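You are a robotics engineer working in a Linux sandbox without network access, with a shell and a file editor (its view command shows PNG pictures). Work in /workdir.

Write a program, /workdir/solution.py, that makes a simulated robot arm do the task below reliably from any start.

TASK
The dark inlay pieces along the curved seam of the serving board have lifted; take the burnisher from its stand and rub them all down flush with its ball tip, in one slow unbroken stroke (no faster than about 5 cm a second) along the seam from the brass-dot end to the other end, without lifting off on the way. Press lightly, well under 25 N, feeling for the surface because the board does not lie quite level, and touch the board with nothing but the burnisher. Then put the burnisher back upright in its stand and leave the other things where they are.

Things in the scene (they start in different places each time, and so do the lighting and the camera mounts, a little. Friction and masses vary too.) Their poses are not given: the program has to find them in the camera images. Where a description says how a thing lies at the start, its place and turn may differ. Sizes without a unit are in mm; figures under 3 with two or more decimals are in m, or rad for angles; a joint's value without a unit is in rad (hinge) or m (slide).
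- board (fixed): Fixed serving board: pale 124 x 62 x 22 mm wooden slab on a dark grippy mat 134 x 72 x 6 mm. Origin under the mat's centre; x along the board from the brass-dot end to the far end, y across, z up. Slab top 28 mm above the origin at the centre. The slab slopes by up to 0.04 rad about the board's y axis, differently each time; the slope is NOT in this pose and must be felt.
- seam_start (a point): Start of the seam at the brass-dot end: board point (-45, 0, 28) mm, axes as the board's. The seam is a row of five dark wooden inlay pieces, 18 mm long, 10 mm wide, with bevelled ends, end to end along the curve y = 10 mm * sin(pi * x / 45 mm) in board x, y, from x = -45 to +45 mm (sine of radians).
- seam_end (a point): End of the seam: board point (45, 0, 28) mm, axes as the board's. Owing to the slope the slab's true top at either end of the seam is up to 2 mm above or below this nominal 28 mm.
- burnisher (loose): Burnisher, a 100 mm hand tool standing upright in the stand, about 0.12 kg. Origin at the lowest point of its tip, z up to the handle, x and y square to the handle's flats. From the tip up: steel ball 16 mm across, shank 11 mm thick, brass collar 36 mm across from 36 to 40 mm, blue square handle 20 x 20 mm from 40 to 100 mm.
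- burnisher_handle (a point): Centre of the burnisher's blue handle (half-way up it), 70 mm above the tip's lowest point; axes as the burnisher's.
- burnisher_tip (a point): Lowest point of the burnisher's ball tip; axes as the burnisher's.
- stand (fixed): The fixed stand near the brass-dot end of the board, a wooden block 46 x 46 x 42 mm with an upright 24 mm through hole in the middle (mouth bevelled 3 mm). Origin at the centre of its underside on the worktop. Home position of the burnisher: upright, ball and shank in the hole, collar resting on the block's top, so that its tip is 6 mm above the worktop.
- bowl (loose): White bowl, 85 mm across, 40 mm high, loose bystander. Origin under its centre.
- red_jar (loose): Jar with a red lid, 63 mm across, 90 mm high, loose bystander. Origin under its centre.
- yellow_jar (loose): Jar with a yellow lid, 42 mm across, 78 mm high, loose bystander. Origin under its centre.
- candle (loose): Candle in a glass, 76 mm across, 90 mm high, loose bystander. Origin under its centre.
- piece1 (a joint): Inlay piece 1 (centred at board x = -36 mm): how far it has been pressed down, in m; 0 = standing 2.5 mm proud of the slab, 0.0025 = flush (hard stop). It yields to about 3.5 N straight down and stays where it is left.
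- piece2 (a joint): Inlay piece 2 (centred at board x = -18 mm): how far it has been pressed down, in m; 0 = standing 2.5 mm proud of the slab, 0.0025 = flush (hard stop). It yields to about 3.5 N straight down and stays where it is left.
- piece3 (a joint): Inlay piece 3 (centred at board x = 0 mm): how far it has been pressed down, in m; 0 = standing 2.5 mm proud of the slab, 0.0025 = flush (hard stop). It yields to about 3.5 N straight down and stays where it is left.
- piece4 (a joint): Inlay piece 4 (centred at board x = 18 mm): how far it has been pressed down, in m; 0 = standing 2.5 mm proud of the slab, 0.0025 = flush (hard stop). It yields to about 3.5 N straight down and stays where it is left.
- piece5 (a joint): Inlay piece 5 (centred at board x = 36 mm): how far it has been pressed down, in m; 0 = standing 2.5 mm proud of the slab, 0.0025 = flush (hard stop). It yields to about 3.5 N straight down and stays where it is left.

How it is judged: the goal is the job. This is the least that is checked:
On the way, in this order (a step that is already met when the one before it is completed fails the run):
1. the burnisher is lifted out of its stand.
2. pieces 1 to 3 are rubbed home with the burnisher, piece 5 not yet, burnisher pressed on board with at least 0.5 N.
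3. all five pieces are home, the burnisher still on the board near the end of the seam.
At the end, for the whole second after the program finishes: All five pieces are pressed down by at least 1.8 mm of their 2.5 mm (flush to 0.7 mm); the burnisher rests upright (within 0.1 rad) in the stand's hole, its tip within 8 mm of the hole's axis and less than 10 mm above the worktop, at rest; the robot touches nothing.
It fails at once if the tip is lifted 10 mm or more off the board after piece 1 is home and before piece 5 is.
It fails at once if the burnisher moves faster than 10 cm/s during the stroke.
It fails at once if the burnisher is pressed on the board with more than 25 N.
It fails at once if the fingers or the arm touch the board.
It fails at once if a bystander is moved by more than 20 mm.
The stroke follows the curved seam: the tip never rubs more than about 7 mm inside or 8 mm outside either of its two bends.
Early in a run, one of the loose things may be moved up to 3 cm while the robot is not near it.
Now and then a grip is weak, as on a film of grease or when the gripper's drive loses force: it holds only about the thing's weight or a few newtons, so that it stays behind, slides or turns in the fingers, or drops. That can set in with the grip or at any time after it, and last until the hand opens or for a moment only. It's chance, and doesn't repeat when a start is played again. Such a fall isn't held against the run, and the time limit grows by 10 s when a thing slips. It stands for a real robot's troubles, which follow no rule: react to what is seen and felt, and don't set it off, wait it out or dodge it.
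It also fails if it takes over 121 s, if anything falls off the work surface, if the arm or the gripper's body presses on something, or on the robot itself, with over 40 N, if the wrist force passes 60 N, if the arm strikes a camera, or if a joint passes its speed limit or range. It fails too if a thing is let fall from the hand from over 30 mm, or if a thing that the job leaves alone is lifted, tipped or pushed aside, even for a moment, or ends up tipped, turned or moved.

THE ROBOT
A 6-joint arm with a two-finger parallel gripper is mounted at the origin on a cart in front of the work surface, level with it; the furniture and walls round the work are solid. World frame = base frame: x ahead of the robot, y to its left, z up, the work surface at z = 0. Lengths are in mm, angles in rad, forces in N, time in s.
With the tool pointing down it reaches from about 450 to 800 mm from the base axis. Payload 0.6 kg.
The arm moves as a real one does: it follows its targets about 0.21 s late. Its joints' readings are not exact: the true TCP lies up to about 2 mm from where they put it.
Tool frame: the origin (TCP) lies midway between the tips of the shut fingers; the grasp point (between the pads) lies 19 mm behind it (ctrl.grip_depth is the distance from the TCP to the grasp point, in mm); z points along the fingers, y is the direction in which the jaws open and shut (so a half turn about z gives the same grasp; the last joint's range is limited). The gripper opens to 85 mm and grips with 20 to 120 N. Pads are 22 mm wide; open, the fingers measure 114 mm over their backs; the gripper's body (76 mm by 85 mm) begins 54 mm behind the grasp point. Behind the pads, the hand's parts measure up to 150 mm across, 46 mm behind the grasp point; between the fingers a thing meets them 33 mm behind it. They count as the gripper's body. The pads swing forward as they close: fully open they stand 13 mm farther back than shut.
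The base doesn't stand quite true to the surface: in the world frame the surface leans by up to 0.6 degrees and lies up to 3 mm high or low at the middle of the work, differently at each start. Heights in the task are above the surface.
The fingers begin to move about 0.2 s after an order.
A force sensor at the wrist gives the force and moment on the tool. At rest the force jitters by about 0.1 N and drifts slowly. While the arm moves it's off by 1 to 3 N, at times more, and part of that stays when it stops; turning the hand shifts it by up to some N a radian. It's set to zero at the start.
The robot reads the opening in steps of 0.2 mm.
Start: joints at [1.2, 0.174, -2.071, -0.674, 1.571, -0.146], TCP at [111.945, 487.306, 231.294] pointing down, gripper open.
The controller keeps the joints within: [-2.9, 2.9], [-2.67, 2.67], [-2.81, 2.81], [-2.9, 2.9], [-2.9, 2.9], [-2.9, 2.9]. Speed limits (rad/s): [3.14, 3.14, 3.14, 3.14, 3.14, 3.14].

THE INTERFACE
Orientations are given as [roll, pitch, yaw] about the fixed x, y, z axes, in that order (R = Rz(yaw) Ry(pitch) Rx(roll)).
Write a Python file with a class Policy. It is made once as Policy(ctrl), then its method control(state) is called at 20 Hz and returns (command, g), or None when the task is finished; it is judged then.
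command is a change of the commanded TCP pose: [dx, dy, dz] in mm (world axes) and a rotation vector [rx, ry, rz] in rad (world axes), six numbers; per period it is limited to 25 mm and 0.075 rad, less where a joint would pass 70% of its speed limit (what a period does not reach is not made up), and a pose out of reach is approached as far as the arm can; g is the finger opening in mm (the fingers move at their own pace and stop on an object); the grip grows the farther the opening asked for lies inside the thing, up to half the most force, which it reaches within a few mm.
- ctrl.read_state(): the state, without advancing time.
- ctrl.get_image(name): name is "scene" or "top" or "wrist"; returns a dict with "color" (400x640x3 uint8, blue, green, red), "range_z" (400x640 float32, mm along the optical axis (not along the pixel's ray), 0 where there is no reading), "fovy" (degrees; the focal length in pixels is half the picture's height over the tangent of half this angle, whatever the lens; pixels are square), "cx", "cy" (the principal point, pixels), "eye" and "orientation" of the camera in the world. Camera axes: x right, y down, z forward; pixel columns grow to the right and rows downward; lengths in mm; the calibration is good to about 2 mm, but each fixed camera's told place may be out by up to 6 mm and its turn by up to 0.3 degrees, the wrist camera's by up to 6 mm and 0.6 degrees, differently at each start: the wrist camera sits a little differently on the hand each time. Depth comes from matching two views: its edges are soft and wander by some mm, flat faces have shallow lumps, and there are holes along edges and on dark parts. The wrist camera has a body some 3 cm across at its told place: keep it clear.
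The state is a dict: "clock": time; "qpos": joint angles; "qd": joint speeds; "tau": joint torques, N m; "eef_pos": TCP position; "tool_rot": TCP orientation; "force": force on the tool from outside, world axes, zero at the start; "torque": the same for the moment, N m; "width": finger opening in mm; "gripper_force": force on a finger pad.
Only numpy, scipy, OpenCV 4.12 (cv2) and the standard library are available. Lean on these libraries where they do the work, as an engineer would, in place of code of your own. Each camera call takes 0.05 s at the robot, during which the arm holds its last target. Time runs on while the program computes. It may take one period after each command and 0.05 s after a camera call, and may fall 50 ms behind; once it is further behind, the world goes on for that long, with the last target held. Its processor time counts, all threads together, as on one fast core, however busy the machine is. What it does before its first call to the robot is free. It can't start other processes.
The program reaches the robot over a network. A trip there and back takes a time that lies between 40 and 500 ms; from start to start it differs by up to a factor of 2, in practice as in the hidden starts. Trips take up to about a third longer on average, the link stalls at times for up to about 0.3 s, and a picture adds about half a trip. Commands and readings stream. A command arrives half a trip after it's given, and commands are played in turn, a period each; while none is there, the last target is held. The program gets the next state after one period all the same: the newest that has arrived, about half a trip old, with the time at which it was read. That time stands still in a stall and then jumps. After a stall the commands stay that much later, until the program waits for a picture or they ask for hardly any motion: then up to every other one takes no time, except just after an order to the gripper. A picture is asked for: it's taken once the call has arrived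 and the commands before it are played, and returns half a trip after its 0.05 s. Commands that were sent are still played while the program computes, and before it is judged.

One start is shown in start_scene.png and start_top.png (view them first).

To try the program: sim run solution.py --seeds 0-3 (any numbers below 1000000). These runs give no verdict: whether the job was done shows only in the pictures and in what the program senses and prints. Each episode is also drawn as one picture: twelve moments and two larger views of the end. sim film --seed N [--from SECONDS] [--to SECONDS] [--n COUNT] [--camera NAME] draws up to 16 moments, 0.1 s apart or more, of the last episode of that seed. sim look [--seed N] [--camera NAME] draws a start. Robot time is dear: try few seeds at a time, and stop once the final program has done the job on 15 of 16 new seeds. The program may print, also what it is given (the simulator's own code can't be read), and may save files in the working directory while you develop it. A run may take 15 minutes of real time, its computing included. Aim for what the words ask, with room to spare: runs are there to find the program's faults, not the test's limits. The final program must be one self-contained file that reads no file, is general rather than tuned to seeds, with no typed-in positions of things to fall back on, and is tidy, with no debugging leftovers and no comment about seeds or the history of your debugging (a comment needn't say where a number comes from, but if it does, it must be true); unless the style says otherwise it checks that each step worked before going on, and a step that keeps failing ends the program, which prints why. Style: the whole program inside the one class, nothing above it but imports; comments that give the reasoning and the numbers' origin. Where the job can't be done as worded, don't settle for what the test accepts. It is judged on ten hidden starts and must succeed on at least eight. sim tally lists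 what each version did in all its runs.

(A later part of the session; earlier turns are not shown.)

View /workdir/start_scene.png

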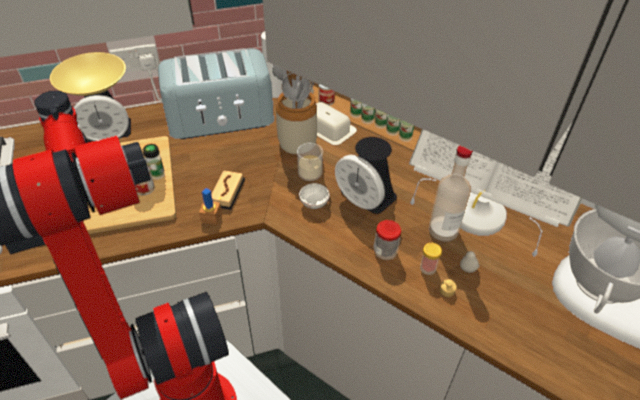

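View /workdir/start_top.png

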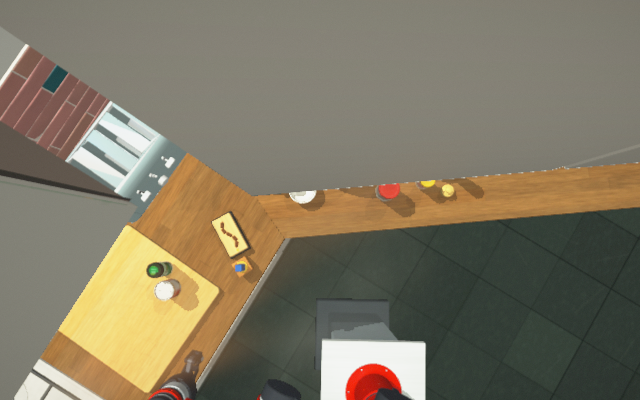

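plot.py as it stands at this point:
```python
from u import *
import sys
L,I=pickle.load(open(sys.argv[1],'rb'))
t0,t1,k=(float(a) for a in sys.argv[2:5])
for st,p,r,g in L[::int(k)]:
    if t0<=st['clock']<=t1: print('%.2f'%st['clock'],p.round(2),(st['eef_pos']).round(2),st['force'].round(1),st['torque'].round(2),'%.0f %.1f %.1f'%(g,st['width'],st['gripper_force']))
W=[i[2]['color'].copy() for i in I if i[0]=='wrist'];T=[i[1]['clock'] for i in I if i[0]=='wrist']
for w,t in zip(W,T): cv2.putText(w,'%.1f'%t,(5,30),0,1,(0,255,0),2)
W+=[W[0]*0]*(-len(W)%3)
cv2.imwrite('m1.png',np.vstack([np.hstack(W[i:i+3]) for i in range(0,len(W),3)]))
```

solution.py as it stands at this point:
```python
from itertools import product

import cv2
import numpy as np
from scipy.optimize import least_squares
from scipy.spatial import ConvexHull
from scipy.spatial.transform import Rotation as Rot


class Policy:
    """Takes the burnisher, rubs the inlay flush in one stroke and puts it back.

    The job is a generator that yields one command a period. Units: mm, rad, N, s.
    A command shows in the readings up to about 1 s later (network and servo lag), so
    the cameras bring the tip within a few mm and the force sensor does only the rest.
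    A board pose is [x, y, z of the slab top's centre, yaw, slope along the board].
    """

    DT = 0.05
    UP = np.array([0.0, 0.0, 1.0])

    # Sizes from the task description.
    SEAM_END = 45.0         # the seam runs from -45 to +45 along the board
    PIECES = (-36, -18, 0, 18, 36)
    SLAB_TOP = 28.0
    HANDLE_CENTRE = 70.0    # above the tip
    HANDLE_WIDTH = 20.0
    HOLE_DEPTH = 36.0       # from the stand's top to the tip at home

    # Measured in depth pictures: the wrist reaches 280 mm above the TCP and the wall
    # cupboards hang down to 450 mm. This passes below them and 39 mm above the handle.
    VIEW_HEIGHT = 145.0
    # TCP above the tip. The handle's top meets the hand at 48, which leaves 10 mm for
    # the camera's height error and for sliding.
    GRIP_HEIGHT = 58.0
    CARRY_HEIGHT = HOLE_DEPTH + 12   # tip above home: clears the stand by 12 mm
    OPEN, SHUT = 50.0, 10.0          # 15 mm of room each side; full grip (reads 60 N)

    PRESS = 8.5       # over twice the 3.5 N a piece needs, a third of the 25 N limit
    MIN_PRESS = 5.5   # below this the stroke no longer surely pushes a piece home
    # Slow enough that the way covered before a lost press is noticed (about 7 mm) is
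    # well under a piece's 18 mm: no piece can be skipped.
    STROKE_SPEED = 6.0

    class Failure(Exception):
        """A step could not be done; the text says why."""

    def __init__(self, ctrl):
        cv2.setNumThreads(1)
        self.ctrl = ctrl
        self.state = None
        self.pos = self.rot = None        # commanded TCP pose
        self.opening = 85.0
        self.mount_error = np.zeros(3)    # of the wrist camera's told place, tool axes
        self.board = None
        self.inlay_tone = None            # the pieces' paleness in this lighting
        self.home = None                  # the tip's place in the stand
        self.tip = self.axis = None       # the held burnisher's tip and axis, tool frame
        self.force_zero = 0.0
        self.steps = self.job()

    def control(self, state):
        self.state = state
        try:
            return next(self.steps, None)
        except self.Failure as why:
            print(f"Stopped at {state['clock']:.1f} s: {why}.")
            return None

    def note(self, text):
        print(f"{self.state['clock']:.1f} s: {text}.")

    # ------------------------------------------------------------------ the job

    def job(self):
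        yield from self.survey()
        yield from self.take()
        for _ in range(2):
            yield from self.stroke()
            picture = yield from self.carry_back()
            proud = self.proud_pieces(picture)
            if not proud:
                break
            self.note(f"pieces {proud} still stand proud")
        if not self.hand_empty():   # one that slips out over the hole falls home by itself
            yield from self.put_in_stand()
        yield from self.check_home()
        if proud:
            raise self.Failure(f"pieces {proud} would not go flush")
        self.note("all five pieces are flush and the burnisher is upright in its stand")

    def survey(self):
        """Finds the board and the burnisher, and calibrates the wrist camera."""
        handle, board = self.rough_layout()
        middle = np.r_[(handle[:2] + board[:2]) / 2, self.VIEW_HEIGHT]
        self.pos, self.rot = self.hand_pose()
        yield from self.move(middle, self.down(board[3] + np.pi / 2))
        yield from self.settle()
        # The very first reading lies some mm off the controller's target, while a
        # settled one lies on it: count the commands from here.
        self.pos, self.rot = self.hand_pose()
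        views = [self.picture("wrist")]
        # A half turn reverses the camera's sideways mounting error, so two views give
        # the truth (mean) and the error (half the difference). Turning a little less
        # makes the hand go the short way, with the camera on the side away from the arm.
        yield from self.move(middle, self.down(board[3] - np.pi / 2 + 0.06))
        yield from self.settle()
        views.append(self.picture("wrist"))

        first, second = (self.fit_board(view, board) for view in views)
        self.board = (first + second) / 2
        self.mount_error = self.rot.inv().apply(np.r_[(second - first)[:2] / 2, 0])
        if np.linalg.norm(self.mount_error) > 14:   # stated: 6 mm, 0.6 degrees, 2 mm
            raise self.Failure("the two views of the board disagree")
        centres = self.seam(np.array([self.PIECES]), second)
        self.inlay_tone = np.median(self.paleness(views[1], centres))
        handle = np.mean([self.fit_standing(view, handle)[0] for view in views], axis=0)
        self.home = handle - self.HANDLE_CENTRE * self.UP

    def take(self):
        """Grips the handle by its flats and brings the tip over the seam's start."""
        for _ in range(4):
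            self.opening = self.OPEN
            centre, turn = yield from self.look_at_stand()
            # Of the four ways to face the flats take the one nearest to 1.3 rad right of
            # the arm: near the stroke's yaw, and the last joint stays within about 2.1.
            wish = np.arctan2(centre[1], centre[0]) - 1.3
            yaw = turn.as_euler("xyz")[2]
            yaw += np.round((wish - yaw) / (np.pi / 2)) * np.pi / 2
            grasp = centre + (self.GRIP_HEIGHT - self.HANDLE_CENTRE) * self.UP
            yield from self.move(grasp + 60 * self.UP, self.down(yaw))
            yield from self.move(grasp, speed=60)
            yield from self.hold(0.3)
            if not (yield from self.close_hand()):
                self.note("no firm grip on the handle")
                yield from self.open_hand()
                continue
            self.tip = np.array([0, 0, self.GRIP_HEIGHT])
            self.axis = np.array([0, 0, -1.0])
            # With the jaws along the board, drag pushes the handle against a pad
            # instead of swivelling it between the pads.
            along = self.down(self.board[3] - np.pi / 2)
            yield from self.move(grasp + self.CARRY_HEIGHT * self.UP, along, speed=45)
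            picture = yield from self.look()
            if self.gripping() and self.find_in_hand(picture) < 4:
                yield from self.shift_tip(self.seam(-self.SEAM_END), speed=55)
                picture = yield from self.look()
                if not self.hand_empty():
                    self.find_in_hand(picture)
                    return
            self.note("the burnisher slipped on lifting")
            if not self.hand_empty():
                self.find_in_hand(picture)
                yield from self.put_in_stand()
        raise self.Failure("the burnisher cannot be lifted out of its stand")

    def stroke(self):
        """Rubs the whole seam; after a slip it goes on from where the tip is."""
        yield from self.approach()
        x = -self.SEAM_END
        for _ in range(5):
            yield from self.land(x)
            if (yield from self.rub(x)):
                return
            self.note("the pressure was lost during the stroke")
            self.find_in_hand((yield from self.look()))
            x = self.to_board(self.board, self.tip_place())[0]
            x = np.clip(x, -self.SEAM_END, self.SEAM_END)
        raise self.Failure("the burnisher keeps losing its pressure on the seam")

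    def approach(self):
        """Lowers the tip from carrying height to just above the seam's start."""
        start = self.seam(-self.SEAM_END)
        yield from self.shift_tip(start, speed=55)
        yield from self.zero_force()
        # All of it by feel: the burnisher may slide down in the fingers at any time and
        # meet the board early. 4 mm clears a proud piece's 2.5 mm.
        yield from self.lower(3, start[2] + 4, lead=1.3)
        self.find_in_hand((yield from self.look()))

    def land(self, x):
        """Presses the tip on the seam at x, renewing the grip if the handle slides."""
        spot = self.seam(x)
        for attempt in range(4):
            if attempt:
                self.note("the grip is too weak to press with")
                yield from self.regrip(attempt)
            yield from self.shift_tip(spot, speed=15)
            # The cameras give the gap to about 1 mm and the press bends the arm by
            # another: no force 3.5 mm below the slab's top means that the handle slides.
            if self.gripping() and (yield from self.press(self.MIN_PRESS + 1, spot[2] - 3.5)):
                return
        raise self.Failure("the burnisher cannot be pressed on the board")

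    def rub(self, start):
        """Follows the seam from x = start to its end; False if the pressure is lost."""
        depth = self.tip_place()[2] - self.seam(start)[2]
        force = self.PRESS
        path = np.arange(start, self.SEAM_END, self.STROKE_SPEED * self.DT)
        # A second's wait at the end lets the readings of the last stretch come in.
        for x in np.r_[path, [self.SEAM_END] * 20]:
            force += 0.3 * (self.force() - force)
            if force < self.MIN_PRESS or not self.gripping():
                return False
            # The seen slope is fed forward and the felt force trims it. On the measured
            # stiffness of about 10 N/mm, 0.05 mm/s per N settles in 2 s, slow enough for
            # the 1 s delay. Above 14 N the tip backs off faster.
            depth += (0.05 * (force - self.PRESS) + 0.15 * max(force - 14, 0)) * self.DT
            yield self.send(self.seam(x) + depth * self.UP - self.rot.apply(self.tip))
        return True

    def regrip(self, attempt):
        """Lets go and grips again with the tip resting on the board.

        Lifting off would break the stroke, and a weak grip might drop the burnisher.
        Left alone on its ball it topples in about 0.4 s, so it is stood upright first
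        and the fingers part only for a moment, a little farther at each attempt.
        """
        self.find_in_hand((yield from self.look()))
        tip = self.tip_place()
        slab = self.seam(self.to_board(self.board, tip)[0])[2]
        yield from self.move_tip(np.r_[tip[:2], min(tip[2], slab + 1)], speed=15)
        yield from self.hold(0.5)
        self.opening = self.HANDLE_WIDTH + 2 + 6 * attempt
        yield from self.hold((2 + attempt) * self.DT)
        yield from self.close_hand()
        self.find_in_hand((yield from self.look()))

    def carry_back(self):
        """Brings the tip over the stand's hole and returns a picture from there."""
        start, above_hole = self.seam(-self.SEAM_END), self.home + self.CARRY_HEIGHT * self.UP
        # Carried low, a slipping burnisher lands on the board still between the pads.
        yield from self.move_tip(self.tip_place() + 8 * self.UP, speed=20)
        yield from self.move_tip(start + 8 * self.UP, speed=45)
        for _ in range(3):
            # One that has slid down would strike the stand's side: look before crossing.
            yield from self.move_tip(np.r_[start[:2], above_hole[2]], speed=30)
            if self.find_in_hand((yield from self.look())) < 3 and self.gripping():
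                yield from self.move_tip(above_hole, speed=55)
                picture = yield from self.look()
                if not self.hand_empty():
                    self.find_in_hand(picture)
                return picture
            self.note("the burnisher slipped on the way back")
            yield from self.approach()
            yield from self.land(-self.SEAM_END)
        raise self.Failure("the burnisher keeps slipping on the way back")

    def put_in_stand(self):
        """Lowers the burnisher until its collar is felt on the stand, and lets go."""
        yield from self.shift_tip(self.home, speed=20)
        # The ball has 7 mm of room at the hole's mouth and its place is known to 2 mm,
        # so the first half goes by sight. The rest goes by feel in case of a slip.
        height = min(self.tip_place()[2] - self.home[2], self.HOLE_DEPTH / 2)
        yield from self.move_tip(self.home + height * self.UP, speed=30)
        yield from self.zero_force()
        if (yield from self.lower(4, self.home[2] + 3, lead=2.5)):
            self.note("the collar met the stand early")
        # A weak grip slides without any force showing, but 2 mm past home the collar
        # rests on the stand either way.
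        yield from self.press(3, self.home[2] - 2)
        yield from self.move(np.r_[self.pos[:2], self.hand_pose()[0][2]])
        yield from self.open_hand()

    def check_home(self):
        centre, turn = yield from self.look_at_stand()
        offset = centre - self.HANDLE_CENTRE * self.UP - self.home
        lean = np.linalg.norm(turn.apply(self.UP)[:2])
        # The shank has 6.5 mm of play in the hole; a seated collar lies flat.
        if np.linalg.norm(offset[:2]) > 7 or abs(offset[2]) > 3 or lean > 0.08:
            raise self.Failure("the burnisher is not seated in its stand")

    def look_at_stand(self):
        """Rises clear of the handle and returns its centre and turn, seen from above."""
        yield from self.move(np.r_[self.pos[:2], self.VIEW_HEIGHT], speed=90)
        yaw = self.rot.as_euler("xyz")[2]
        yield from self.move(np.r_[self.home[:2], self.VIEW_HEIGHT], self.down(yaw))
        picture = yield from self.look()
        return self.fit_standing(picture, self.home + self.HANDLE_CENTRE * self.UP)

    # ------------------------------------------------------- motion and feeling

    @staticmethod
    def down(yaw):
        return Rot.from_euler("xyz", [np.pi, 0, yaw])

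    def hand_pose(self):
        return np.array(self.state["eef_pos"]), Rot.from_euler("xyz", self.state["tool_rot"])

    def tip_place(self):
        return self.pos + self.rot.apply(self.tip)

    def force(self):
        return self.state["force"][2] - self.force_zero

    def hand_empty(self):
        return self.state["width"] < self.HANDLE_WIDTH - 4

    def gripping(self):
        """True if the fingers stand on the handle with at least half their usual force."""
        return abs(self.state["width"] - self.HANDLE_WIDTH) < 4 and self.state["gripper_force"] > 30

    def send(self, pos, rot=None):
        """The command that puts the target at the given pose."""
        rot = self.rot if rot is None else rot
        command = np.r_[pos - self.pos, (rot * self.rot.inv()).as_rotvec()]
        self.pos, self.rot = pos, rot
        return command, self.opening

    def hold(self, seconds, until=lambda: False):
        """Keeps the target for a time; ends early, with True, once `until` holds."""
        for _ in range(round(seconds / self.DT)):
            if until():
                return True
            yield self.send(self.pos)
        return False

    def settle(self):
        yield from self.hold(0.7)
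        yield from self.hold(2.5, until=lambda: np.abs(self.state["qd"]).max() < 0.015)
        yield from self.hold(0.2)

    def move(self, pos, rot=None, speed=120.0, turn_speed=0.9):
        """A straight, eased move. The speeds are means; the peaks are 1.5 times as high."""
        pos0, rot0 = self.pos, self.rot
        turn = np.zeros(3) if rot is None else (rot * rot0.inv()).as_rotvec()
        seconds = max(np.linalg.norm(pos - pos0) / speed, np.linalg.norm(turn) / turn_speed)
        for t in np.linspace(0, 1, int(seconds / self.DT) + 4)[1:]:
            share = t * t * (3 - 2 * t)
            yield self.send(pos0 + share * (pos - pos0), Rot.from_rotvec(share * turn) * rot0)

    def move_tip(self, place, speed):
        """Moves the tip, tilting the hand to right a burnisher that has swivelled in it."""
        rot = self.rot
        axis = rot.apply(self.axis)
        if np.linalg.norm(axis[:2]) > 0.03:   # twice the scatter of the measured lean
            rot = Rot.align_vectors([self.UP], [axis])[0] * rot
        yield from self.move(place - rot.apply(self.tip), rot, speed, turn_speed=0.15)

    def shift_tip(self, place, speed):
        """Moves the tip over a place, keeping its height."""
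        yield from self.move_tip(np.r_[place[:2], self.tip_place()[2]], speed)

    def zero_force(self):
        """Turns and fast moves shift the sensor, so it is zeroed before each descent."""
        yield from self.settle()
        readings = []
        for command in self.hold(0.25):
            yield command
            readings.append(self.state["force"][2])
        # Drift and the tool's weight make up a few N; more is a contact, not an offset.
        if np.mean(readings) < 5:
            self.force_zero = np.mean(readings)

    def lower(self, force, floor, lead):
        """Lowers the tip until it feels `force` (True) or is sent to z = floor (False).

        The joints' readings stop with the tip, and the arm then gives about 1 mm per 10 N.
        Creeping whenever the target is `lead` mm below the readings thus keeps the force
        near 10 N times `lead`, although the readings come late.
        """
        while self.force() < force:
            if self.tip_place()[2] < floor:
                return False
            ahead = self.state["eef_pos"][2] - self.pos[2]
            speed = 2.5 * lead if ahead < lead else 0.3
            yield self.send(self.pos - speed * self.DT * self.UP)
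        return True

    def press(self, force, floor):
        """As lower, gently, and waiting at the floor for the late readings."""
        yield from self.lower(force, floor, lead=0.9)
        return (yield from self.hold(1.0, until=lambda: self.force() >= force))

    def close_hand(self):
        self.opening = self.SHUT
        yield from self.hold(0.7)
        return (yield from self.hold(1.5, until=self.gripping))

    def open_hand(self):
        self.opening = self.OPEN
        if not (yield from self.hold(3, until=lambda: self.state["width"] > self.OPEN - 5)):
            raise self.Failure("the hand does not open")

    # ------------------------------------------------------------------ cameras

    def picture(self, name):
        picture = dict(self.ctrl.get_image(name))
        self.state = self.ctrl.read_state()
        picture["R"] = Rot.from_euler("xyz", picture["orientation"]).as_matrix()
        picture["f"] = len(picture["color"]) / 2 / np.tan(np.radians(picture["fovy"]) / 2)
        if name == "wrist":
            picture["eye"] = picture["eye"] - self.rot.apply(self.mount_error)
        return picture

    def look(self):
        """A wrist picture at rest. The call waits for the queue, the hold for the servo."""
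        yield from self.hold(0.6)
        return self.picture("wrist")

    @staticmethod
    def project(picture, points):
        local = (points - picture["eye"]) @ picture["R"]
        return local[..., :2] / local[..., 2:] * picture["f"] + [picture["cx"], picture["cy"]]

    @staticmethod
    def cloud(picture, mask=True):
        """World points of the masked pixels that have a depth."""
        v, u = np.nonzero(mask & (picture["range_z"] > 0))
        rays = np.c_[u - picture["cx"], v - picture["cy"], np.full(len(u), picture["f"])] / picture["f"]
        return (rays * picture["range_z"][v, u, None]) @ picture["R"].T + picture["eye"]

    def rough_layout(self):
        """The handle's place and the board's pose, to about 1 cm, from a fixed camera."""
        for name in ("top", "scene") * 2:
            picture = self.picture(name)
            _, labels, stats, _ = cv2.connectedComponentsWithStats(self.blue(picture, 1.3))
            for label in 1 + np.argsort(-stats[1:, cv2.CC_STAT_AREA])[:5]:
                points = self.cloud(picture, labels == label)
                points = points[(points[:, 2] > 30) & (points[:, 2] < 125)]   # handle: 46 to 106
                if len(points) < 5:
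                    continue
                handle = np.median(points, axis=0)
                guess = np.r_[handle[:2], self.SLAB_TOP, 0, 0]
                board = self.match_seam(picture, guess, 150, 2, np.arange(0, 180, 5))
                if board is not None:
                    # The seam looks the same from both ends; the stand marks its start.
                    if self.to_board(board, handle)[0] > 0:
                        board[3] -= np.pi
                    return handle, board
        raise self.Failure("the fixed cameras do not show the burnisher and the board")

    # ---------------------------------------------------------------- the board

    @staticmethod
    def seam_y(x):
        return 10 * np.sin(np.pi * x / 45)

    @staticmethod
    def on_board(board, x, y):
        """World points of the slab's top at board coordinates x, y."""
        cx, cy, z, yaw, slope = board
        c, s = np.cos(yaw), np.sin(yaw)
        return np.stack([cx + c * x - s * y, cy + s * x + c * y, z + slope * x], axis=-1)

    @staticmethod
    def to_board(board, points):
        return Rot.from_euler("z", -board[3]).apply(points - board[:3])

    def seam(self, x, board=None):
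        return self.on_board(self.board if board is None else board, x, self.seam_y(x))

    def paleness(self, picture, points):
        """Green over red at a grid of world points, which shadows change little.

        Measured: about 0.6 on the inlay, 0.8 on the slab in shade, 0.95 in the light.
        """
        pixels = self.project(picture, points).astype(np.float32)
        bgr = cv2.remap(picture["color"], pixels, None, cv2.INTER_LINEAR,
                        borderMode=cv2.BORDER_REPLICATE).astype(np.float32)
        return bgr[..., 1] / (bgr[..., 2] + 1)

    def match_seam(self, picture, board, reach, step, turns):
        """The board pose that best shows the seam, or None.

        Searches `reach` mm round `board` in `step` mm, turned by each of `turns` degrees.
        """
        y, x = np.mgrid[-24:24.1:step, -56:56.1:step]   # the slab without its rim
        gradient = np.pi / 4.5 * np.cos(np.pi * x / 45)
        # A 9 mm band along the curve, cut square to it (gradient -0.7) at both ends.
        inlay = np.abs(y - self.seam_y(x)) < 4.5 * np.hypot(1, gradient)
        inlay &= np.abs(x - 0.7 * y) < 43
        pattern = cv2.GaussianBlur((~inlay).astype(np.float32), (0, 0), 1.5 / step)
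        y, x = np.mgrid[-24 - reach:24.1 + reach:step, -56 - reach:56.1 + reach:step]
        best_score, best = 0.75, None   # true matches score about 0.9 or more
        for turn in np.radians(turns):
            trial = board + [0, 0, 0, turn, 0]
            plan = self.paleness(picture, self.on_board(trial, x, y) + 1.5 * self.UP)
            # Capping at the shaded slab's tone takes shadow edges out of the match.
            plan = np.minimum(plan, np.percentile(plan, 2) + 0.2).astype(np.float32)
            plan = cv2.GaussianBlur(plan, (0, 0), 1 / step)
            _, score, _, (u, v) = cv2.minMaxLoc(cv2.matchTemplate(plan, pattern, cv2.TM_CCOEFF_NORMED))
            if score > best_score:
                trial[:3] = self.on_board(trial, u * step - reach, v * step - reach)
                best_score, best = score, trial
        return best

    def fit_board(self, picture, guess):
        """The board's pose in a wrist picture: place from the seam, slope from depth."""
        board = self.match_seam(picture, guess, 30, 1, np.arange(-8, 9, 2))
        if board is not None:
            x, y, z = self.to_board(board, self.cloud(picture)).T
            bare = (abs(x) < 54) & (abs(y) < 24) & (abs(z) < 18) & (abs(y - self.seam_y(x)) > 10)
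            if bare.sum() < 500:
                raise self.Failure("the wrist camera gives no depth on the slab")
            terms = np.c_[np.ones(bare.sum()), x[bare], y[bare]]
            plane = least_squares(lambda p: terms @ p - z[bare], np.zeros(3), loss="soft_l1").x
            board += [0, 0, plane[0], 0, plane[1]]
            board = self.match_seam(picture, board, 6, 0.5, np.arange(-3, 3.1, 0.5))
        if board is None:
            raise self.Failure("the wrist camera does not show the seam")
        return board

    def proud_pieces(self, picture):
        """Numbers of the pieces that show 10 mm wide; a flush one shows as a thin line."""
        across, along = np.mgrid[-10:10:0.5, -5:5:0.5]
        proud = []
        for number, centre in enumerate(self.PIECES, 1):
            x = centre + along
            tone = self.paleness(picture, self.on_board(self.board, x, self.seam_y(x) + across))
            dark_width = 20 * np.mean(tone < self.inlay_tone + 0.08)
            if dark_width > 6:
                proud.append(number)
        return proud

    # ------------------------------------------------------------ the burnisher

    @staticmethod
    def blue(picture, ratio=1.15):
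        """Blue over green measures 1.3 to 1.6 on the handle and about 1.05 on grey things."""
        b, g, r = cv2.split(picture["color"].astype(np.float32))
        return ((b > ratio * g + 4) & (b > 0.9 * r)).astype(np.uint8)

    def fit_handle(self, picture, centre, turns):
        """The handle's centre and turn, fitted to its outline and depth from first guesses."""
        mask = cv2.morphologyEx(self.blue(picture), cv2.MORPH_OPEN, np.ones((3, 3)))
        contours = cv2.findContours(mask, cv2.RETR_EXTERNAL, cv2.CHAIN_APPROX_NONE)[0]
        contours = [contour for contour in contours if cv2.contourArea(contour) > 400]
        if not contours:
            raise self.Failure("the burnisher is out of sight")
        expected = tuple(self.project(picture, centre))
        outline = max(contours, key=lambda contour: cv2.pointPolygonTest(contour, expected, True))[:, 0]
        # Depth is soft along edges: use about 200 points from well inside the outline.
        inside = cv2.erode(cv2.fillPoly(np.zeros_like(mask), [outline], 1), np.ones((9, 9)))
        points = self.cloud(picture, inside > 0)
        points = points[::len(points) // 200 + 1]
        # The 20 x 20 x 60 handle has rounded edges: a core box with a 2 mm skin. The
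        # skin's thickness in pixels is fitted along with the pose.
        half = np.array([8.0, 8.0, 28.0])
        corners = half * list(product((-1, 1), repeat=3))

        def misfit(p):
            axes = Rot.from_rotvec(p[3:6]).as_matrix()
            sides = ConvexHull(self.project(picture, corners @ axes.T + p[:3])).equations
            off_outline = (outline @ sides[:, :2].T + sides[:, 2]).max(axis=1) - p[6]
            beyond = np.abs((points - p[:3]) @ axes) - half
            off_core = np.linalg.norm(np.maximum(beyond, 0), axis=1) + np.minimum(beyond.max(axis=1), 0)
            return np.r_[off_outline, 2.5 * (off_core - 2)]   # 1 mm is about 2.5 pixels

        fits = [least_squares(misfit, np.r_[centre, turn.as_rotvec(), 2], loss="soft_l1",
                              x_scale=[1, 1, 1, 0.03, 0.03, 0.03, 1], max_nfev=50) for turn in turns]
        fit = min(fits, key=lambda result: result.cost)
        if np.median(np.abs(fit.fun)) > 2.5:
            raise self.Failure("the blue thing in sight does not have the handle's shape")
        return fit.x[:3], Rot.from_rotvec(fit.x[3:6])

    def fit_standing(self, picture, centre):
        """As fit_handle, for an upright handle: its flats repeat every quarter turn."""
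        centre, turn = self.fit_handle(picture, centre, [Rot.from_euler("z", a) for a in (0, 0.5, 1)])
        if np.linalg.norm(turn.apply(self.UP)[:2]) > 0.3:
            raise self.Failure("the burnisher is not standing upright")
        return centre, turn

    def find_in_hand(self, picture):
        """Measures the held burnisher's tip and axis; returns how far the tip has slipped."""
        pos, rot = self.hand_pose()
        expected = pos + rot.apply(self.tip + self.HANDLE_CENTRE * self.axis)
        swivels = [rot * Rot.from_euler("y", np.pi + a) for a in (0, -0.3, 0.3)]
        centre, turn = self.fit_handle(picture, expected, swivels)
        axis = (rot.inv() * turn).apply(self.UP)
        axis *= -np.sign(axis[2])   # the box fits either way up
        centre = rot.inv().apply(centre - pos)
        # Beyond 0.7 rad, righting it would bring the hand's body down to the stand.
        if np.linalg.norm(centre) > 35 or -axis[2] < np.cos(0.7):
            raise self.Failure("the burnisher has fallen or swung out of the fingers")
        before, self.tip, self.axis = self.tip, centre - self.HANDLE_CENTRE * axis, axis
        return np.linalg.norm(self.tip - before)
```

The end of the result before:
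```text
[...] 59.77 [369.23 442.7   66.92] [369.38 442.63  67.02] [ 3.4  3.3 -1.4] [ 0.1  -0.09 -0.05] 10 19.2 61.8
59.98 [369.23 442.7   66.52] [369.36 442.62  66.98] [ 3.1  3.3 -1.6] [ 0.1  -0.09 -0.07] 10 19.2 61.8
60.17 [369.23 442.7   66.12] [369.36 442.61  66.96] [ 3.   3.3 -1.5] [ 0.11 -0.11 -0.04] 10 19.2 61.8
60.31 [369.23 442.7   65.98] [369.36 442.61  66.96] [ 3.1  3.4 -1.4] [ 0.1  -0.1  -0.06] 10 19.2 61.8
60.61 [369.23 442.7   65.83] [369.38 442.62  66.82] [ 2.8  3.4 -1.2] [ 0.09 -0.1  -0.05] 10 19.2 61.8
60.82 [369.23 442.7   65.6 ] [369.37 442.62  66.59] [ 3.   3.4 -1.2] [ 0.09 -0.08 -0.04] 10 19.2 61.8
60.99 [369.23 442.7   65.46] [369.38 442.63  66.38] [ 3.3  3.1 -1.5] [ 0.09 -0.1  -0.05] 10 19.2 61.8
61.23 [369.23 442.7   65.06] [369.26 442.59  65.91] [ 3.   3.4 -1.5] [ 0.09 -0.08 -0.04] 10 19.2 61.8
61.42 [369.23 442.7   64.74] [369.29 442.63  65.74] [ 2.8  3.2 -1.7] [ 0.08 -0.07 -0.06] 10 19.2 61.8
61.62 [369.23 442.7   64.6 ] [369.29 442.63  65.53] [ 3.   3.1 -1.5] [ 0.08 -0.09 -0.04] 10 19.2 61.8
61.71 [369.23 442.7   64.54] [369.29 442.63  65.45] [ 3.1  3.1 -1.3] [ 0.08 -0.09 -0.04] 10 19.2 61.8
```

```bash
cd /workdir; cat > ed.py <<'E'
s=open('solution.py').read()
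def rep(a,b):
    global s
    assert s.count(a)==1,a
    s=s.replace(a,b);open('solution.py','w').write(s)
def between(a,b,new):
    global s
    i=s.index(a);j=s.index(b,i);s=s[:i]+new+s[j:];open('solution.py','w').write(s)
E
python3 - <<'E'
from ed import *
between("        for _ in range(2):\n            yield from self.stroke()","        if not self.hand_empty():   #",'''        yield from self.stroke()
        proud = self.proud_pieces((yield from self.carry_back()))
''')
rep("would not go flush","still stand proud after the stroke")
between("        for _ in range(5):\n            yield from self.land(x)","            x = self.to_board",'''        for _ in range(4):
            yield from self.land(x)
            if (yield from self.rub(x)):
                return
            self.note("the pressure was lost during the stroke")
            yield from self.regrip()
''')
between("        for attempt in range(4):\n            if attempt:","        raise self.Failure(\"the burnisher cannot be pressed",'''        for _ in range(4):
            if self.gripping():
                yield from self.shift_tip(spot, speed=15)
                # The cameras give the gap to about 1 mm and the press bends the arm by
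                # another: no force 4 mm below the slab's top means that the handle slides.
                if (yield from self.press(self.MIN_PRESS + 1.5, spot[2] - 4)):
                    return
            self.note("the grip is too weak to press with")
            yield from self.regrip()
''')
rep("def regrip(self, attempt)","def regrip(self)")
rep("a little farther at each attempt.","a little farther each time.")
between("        tip = self.tip_place()\n        slab =","        yield from self.close_hand()\n        self.find",'''        slab = self.seam(self.to_board(self.board, self.tip_place())[0])[2]
        yield from self.move_tip(self.tip_place(), speed=15)
        # Down to the board, and on until a handle that has slid out is back between the pads.
        slid_out = max(self.tip[2] - self.GRIP_HEIGHT, 0)
        yield from self.lower(4, slab - slid_out, lead=1.3)
        self.find_in_hand((yield from self.look()))
        yield from self.move_tip(self.tip_place(), speed=15)
        yield from self.hold(0.4)
        self.regrips = min(self.regrips + 1, 3)
        self.opening = self.HANDLE_WIDTH + 2 + 6 * self.regrips
        yield from self.hold((2 + self.regrips) * self.DT)
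''')
rep("        self.force_zero = 0.0\n","        self.force_zero = 0.0\n        self.regrips = 0\n")
rep("if np.mean(readings) < 5:","if np.mean(readings) - self.force_zero < 4:")
E
. ./inj.sh; inj rub 5 True 20.3 7; inj approach 0.5 True 20.4 8
```

```text
seed 7: ran (53.91 s, 0.31 s of it while the program computed)
  peaks (forces smoothed over 0.04 s; joint_speed as a share of its limit): {'wrist_N': 9.45, 'joint_speed': 0.41}
  printed:
       board [533.472 402.381  35.963   0.415   0.028] home [-99.585  -9.665 -23.742] mount [-0.164 -1.532 -0.   ] tone 0.61
       stand [-0.111  0.363  0.136] [-0.003 -0.011]
       hand 20.9 [-0.767 -0.075 58.955] [0. 0.] moved 1.2
       hand 23.4 [-0.669 -0.215 58.667] [-0.     0.001] moved 0.3
       hand 37.5 [-0.503 -0.364 58.662] [-0.003  0.003] moved 0.2
    INJECT 47.9917
       rub F [2.369 7.942 9.932] depth -2.27 -2.42
    49.0 s: the pressure was lost during the stroke.
       hand 50.5 [ 0.523 -0.321 57.481] [-0.039  0.001] moved 1.6
    Stopped at 51.5 s: the burnisher is out of sight.
    saved d/r7225.pkl
seed 7 drawn, picture: /workdir/pics/film_14_7.png
1 run
seed 8: ran (34.89 s, 0.43 s of it while the program computed)
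  peaks (forces smoothed over 0.04 s; joint_speed as a share of its limit): {'wrist_N': 2.55, 'joint_speed': 0.41}
  printed:
       board [448.45  454.047  32.49    0.689  -0.03 ] home [-103.312    0.565  -22.511] mount [-1.318 -1.602 -0.   ] tone 0.57
       stand [ 0.095  0.345 -0.1  ] [-0.005  0.015]
       hand 18.5 [-1.44   0.169 58.785] [ 0.006 -0.006] moved 1.6
       hand 20.9 [-1.733 -0.09  58.586] [ 0.01  -0.005] moved 0.4
    INJECT 21.4333
    Stopped at 32.7 s: the burnisher has fallen or swung out of the fingers.
    saved d/r2721.pkl
seed 8 drawn, picture: /workdir/pics/film_15_8.png
1 run
```

```bash
cd /workdir; python3 plot.py d/r7225.pkl 47.8 52 3; python3 plot.py d/r2721.pkl 21.3 24 3;sim film --seed 7 --from 48.5 --to 52 --n 8 --camera wrist;  sim film --seed 8 --from 21.5 --to 25 --n 8 --camera wrist; ls -t pics | head -2 | xargs python3 -c "
import sys,cv2,numpy as np
cv2.imwrite('m1.png',np.vstack([cv2.imread('pics/'+a) for a in sys.argv[:0:-1]]))"
```

View /workdir/m1.png

```text
47.84 [522.63 387.38  91.81] [518.42 384.82  92.57] [-4.2 -3.2  6.3] [-0.29  0.55 -0.05] 10 19.2 62.6
47.99 [523.33 388.02  91.83] [519.25 385.21  92.6 ] [-4.4 -3.5  6.5] [-0.31  0.53 -0.04] 10 19.2 62.6
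48.04 [524.02 388.7   91.85] [519.52 385.34  92.61] [-3.9 -3.4  6.6] [-0.31  0.53 -0.04] 10 19.2 62.6
48.17 [524.69 389.4   91.87] [520.18 385.7   92.62] [-4.2 -3.1  6.5] [-0.32  0.52 -0.03] 10 19.2 62.6
48.44 [525.35 390.14  91.89] [521.65 386.53  92.67] [-4.1 -3.3  6.4] [-0.34  0.52 -0.04] 10 19.2 62.6
48.58 [526.   390.9   91.91] [522.37 386.95  92.68] [-3.8 -3.9  6.4] [-0.32  0.49 -0.04] 10 19.2 62.6
48.65 [526.64 391.68  91.94] [522.78 387.18  92.7 ] [-3.6 -3.4  6.5] [-0.35  0.51 -0.04] 10 19.2 62.6
48.78 [527.26 392.49  91.96] [523.5  387.6   92.72] [-3.9 -3.6  6.9] [-0.34  0.51 -0.03] 10 19.2 62.6
49.05 [527.68 393.05  91.97] [523.86 387.78  90.78] [-1.8 -2.1  0.6] [-0.03 -0.02 -0.03] 10 20.4 0.6
49.12 [527.68 393.05  91.97] [523.96 387.95  90.51] [-2.2 -2.5 -0.3] [-0.06  0.04 -0.05] 10 20.4 0.0
49.36 [527.68 393.05  91.97] [525.22 389.47  91.09] [-2.1 -2.6 -0.6] [-0.1   0.08 -0.04] 10 20.4 0.3
49.50 [527.68 393.05  91.97] [525.92 390.38  91.36] [-2.4 -2.7 -0.6] [-0.09  0.07 -0.03] 10 20.4 0.2
49.65 [527.72 392.96  91.97] [526.7  391.27  91.63] [-2.2 -2.4 -0.6] [-0.11  0.09 -0.03] 10 20.4 0.4
50.62 [528.16 392.03  91.96] [527.95 392.87  91.89] [-2.2 -2.6 -0.8] [-0.08  0.08 -0.05] 10 20.4 0.3
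50.77 [528.6  391.11  91.95] [527.95 392.87  91.89] [-2.2 -2.8 -1. ] [-0.1   0.09 -0.04] 10 20.4 0.3
50.90 [528.64 391.02  91.94] [527.94 392.87  91.88] [-2.5 -2.6 -1. ] [-0.1   0.09 -0.05] 10 20.4 0.3
51.05 [528.64 391.02  91.94] [527.93 392.9   91.89] [-2.  -2.8 -0.8] [-0.1   0.08 -0.03] 10 20.4 0.3
51.17 [528.64 391.02  91.94] [527.63 393.57  91.96] [-2.4 -2.8 -0.4] [-0.11  0.11 -0.04] 10 20.4 0.4
51.39 [528.64 391.02  91.94] [528.72 392.05  91.83] [-2.6 -2.3  0.9] [-0.06  0.21 -0.04] 10 20.4 1.1
21.33 [414.76 424.03 115.88] [414.96 424.3  115.84] [ 1.   6.3 -1.2] [-0.02 -0.   -0.02] 10 19.2 61.6
21.50 [414.76 424.03 115.88] [414.98 424.28 115.84] [ 0.7  6.2 -1.4] [-0.02 -0.   -0.02] 10 19.2 61.6
21.66 [414.76 424.03 115.88] [415.12 424.14 115.84] [ 0.5  6.3 -1.5] [-0.02 -0.01 -0.02] 10 19.2 61.6
21.80 [414.76 424.03 115.88] [415.14 424.12 115.84] [ 0.9  6.1 -1.4] [-0.01 -0.01 -0.02] 10 19.2 61.6
21.97 [414.76 424.03 115.88] [414.91 423.95 115.6 ] [ 0.9  5.9 -1.4] [-0.01  0.01 -0.03] 10 19.2 61.6
22.09 [414.76 424.03 115.88] [414.84 423.88 115.53] [ 0.9  6.1 -1.3] [-0.01  0.01 -0.02] 10 20.2 3.7
22.20 [414.76 424.03 115.55] [415.24 424.19 116.1 ] [0.9 6.1 0.3] [ 0.    0.   -0.02] 10 20.4 0.0
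22.41 [414.76 424.03 115.07] [415.06 424.05 115.85] [ 0.8  6.5 -0.1] [-0.04  0.01 -0.02] 10 20.4 0.0
22.56 [414.76 424.03 114.58] [415.   424.01 115.85] [ 0.9  6.5 -0.2] [-0.02 -0.01 -0.03] 10 20.4 0.0
22.68 [414.76 424.03 114.39] [415.   424.02 115.92] [ 0.8  6.4 -0.2] [-0.    0.01 -0.03] 10 20.4 0.0
22.80 [414.76 424.03 114.34] [414.97 423.99 115.9 ] [1.  6.4 0. ] [-0.01  0.01 -0.03] 10 20.4 0.0
23.02 [414.76 424.03 114.3 ] [415.12 424.12 116.07] [ 0.9  6.4 -0. ] [-0.02 -0.   -0.01] 10 20.4 0.0
23.07 [414.76 424.03 114.25] [415.18 424.17 115.99] [0.8 6.4 0.4] [-0.    0.01 -0.03] 10 20.4 0.0
23.23 [414.76 424.03 113.91] [414.95 423.99 114.92] [1.  6.3 0. ] [-0.03  0.01 -0.03] 10 20.4 0.0
23.45 [414.76 424.03 113.42] [414.94 423.97 114.46] [ 1.1  6.2 -0.3] [-0.02  0.02 -0.02] 10 20.4 0.0
23.60 [414.76 424.03 112.94] [414.93 423.96 114.32] [ 0.9  6.5 -0.3] [-0.01  0.01 -0.01] 10 20.4 0.0
23.77 [414.76 424.03 112.89] [414.93 423.96 114.24] [ 1.   6.3 -0.1] [-0.01  0.   -0.02] 10 20.4 0.0
23.83 [414.76 424.03 112.7 ] [414.94 423.97 114.15] [ 1.1  6.2 -0.3] [-0.01 -0.   -0.03] 10 20.4 0.0
picture: /workdir/pics/part_0_7.png
picture: /workdir/pics/part_1_8.png
```

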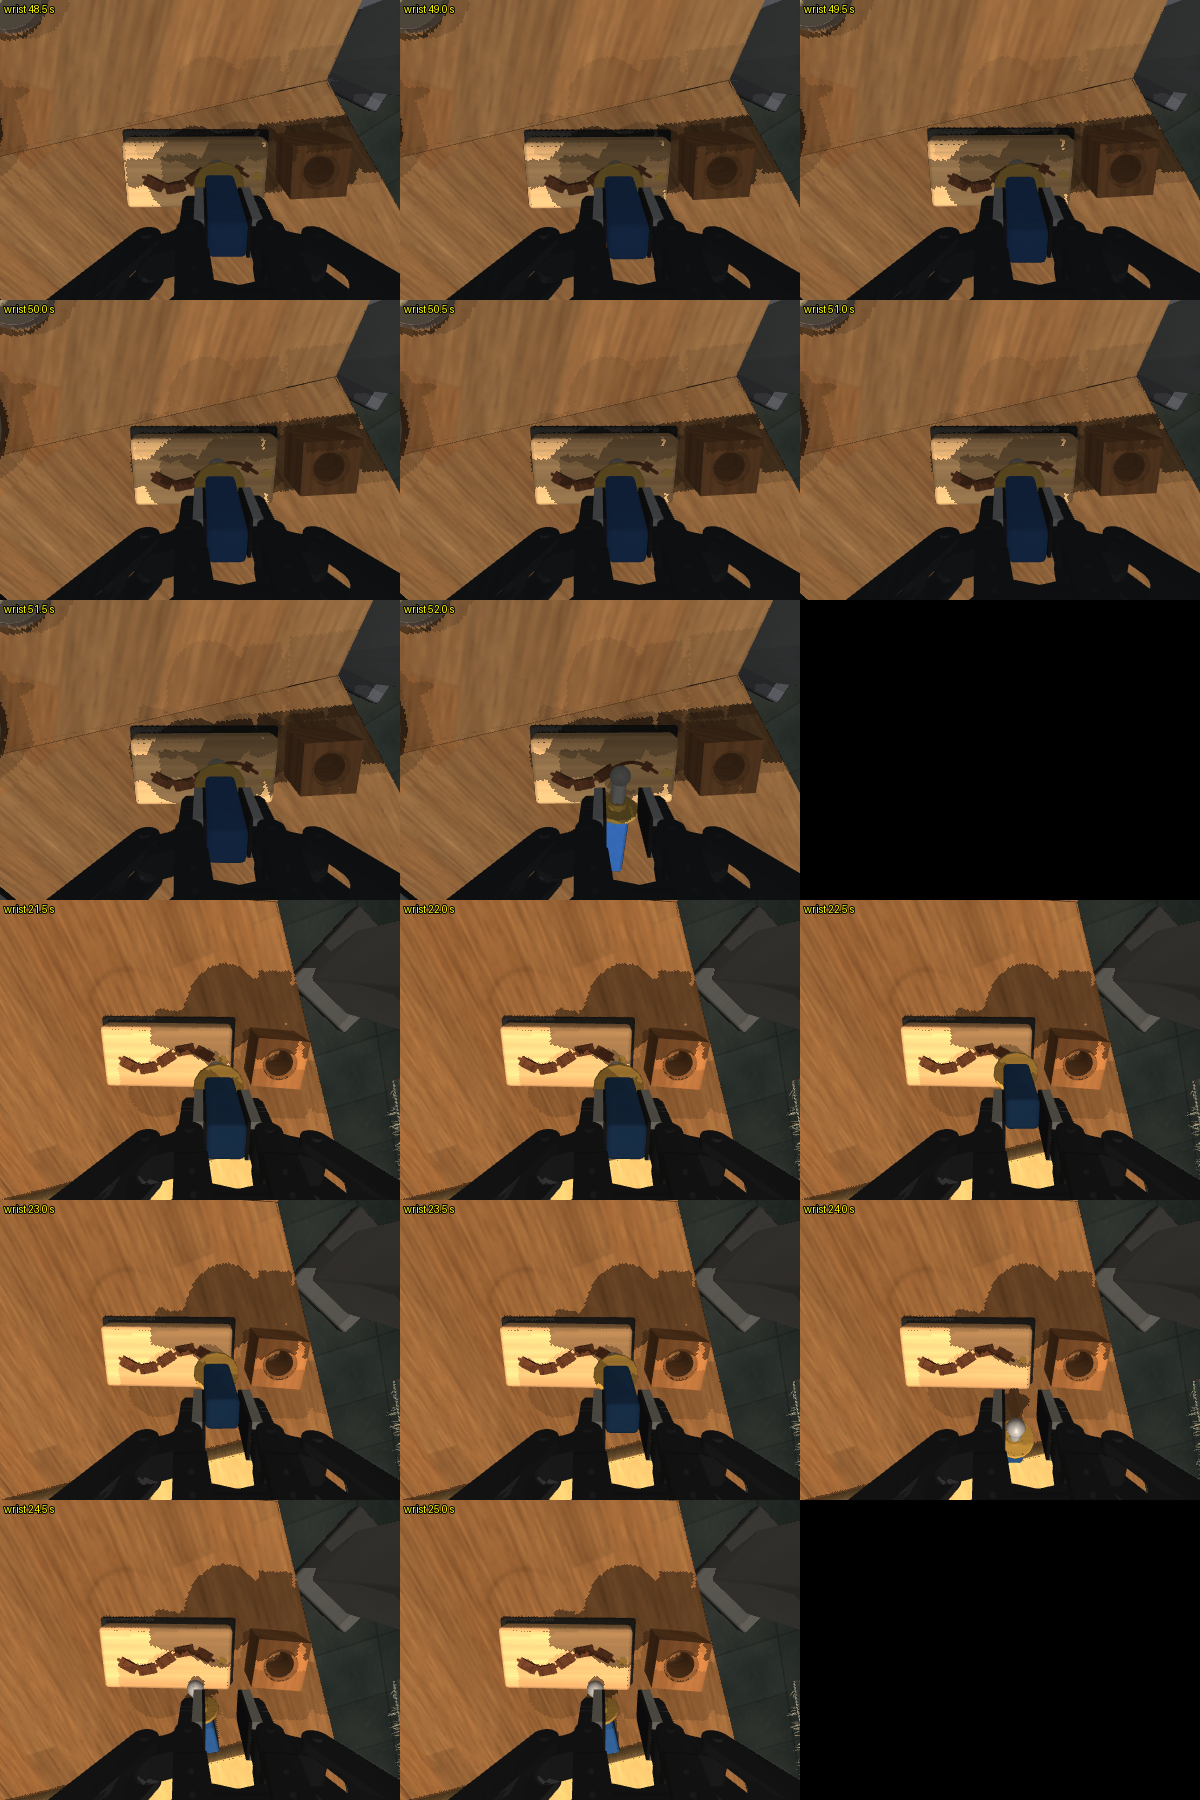

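```bash
cd /workdir; python3 - <<'E'
from ed import *
between("        # Down to the board, and on until","        self.regrips = min",'''        slid_out = max(self.tip[2] - self.GRIP_HEIGHT, 0)
        if self.tip_place()[2] > slab - slid_out + 3:
            # Down to the board, and on until a handle that slid out is back between the pads.
            yield from self.lower(4, slab - slid_out, lead=1.3)
            self.find_in_hand((yield from self.look()))
            yield from self.move_tip(self.tip_place(), speed=15)
        yield from self.hold(0.3)
''')
E
. ./inj.sh; inj rub 5 True 20.2 7; python3 plot.py $(ls -t d/r*.pkl|head -1) 48 55 4; inj approach 0.5 True 20.27 8; inj back 1 True 20.27 9; inj close 0 True 20.3 10
```

```text
seed 7: ran (56.75 s, 0.39 s of it while the program computed)
  peaks (forces smoothed over 0.04 s; joint_speed as a share of its limit): {'wrist_N': 9.37, 'joint_speed': 0.41}
  printed:
       board [533.248 402.291  35.96    0.41    0.028] home [-99.3   -10.084 -23.786] mount [-0.137 -1.772 -0.   ] tone 0.61
       stand [-0.418  0.395  0.195] [-0.004 -0.007]
       hand 21.1 [-0.62   0.437 59.058] [ 0.004 -0.002] moved 1.3
       hand 23.6 [-0.467  0.167 58.806] [ 0.001 -0.   ] moved 0.4
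       hand 37.8 [-0.235  0.099 58.851] [-0.001 -0.   ] moved 0.2
    INJECT 48.6083
       rub F [ 4.116  7.901 10.148] depth -2.48 -2.64
    49.6 s: the pressure was lost during the stroke.
       hand 51.0 [ 0.925 -0.222 57.554] [-0.026  0.003] moved 1.8
    Stopped at 54.4 s: the burnisher is out of sight.
    saved d/r7225.pkl
seed 7 drawn, picture: /workdir/pics/film_16_7.png
1 run
48.02 [520.47 386.04  91.7 ] [515.88 384.65  92.53] [-4.7 -3.2  6.9] [-0.3   0.68 -0.03] 10 19.2 62.3
48.10 [521.46 386.77  91.73] [516.34 384.8   92.55] [-4.3 -3.   6.7] [-0.28  0.65 -0.04] 10 19.2 62.3
48.43 [522.42 387.56  91.76] [518.27 385.54  92.63] [-3.9 -3.2  6.4] [-0.3   0.54 -0.04] 10 19.2 62.3
48.61 [523.36 388.41  91.79] [519.23 385.99  92.65] [-3.8 -3.3  6.4] [-0.3   0.51 -0.05] 10 19.2 62.3
48.72 [524.28 389.31  91.82] [519.81 386.29  92.67] [-3.6 -3.2  6.4] [-0.33  0.5  -0.04] 10 19.2 62.3
49.05 [525.17 390.27  91.85] [521.59 387.29  92.72] [-3.8 -3.4  6.6] [-0.36  0.52 -0.03] 10 19.2 62.3
49.15 [526.04 391.27  91.88] [522.13 387.61  92.74] [-4.1 -3.5  6.2] [-0.34  0.5  -0.04] 10 19.2 62.3
49.44 [526.9  392.32  91.9 ] [523.73 388.53  92.78] [-3.6 -3.5  6.7] [-0.33  0.47 -0.04] 10 19.2 62.3
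49.63 [527.31 392.86  91.91] [523.72 388.5   90.9 ] [-2.  -2.   0.6] [-0.04 -0.01 -0.05] 10 20.2 0.6
49.82 [527.31 392.86  91.91] [524.16 389.13  90.42] [-1.8 -3.  -0.3] [-0.07  0.05 -0.04] 10 20.2 0.0
49.98 [527.31 392.86  91.91] [525.21 390.22  91.04] [-2.1 -2.6 -0.9] [-0.09  0.1  -0.04] 10 20.2 0.3
51.02 [527.31 392.86  91.91] [527.46 392.73  91.85] [-2.2 -2.7 -0.7] [-0.1   0.09 -0.01] 10 20.2 0.3
51.19 [527.31 392.86  91.91] [527.47 392.73  91.86] [-2.4 -2.5 -0.8] [-0.09  0.09 -0.04] 10 20.2 0.3
51.46 [527.31 392.86  91.91] [527.47 392.74  91.86] [-2.3 -2.6 -0.9] [-0.09  0.08 -0.05] 28 20.2 0.3
51.63 [527.31 392.86  91.91] [527.47 392.73  91.86] [-2.5 -2.6 -0.8] [-0.1   0.09 -0.04] 10 20.2 0.3
51.82 [527.31 392.86  91.91] [527.47 392.73  91.85] [-2.4 -2.5 -0.8] [-0.09  0.08 -0.04] 10 20.2 0.3
52.02 [527.31 392.86  91.91] [527.48 392.74  91.87] [-2.5 -2.2 -0.9] [-0.1   0.08 -0.03] 10 20.2 0.3
52.20 [527.31 392.86  91.91] [527.62 392.81  92.07] [-2.4 -2.2 -0.6] [-0.07  0.05 -0.04] 10 27.1 0.0
52.42 [527.31 392.86  91.91] [527.74 392.88  92.2 ] [-2.2 -2.5 -0.1] [-0.08  0.06 -0.05] 10 23.4 0.0
52.58 [527.31 392.86  91.91] [527.68 392.86  92.13] [-2.2 -2.6 -0.3] [-0.08  0.05 -0.04] 10 10.1 0.0
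52.83 [527.31 392.86  91.91] [527.72 392.86  92.16] [-2.3 -2.4 -0.5] [-0.07  0.06 -0.04] 10 10.1 0.0
53.05 [527.31 392.86  91.91] [527.69 392.86  92.14] [-2.  -2.3 -0.7] [-0.08  0.06 -0.04] 10 10.1 0.0
53.23 [527.31 392.86  91.91] [527.7  392.86  92.15] [-2.2 -2.3 -0.6] [-0.07  0.06 -0.04] 10 10.1 0.0
53.43 [527.31 392.86  91.91] [527.69 392.86  92.13] [-2.4 -2.3 -0.4] [-0.08  0.06 -0.05] 10 10.1 0.0
53.62 [527.31 392.86  91.91] [527.69 392.85  92.13] [-2.3 -2.4 -0.5] [-0.07  0.07 -0.06] 10 10.1 0.0
53.85 [527.31 392.86  91.91] [527.69 392.86  92.12] [-2.3 -2.3 -0.5] [-0.07  0.07 -0.04] 10 10.1 0.0
54.00 [527.31 392.86  91.91] [527.7  392.86  92.14] [-2.3 -2.3 -0.3] [-0.08  0.05 -0.04] 10 10.1 0.0
54.25 [527.31 392.86  91.91] [527.69 392.86  92.13] [-2.5 -2.4 -0.4] [-0.07  0.06 -0.04] 10 10.1 0.0
seed 8: ran (34.86 s, 0.49 s of it while the program computed)
  peaks (forces smoothed over 0.04 s; joint_speed as a share of its limit): {'wrist_N': 2.36, 'joint_speed': 0.41}
  printed:
       board [448.45  454.047  32.524   0.689  -0.031] home [-103.347    0.586  -22.524] mount [-1.318 -1.602 -0.   ] tone 0.57
       stand [ 0.081  0.311 -0.043] [0.005 0.013]
       hand 18.4 [-1.593  0.202 58.861] [ 0.01  -0.006] moved 1.8
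       hand 20.9 [-1.669 -0.1   58.627] [ 0.011 -0.005] moved 0.4
    INJECT 21.425
    Stopped at 32.6 s: the burnisher has fallen or swung out of the fingers.
    saved d/r2721.pkl
seed 8 drawn, picture: /workdir/pics/film_17_8.png
1 run
seed 9: ran (61.06 s, 0.53 s of it while the program computed)
  peaks (forces smoothed over 0.04 s; joint_speed as a share of its limit): {'wrist_N': 10.57, 'joint_speed': 0.41}
  printed:
       board [508.367 442.967  28.965   0.689  -0.021] home [-100.643    9.47   -21.328] mount [0.442 2.53  0.   ] tone 0.62
       stand [0.64  2.024 0.092] [-0.005 -0.002]
       hand 18.7 [-0.64   1.805 58.112] [-0.012 -0.014] moved 1.9
       hand 21.1 [-2.094  2.026 57.619] [ 0.003 -0.017] moved 1.6
       hand 34.5 [-2.488  3.587 57.718] [ 0.008 -0.035] moved 1.6
       rub F [ 7.003  8.421 11.176] depth -0.75 -0.77
    INJECT 55.8417
    Stopped at 58.7 s: the burnisher has fallen or swung out of the fingers.
    saved d/r6027.pkl
seed 9 drawn, picture: /workdir/pics/film_18_9.png
1 run
seed 10: ran (19.55 s, 0.45 s of it while the program computed)
  peaks (forces smoothed over 0.04 s; joint_speed as a share of its limit): {'wrist_N': 0.79, 'joint_speed': 0.41}
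  printed:
       board [527.073 396.177  30.038   0.375  -0.003] home [-105.502    5.262  -22.318] mount [-3.378 -4.832 -0.   ] tone 0.59
       stand [-0.309  0.118  0.249] [ 0.006 -0.006]
    INJECT 14.9417
    Stopped at 17.4 s: the burnisher has fallen or swung out of the fingers.
    saved d/r1195.pkl
seed 10 drawn, picture: /workdir/pics/film_19_10.png
1 run
```

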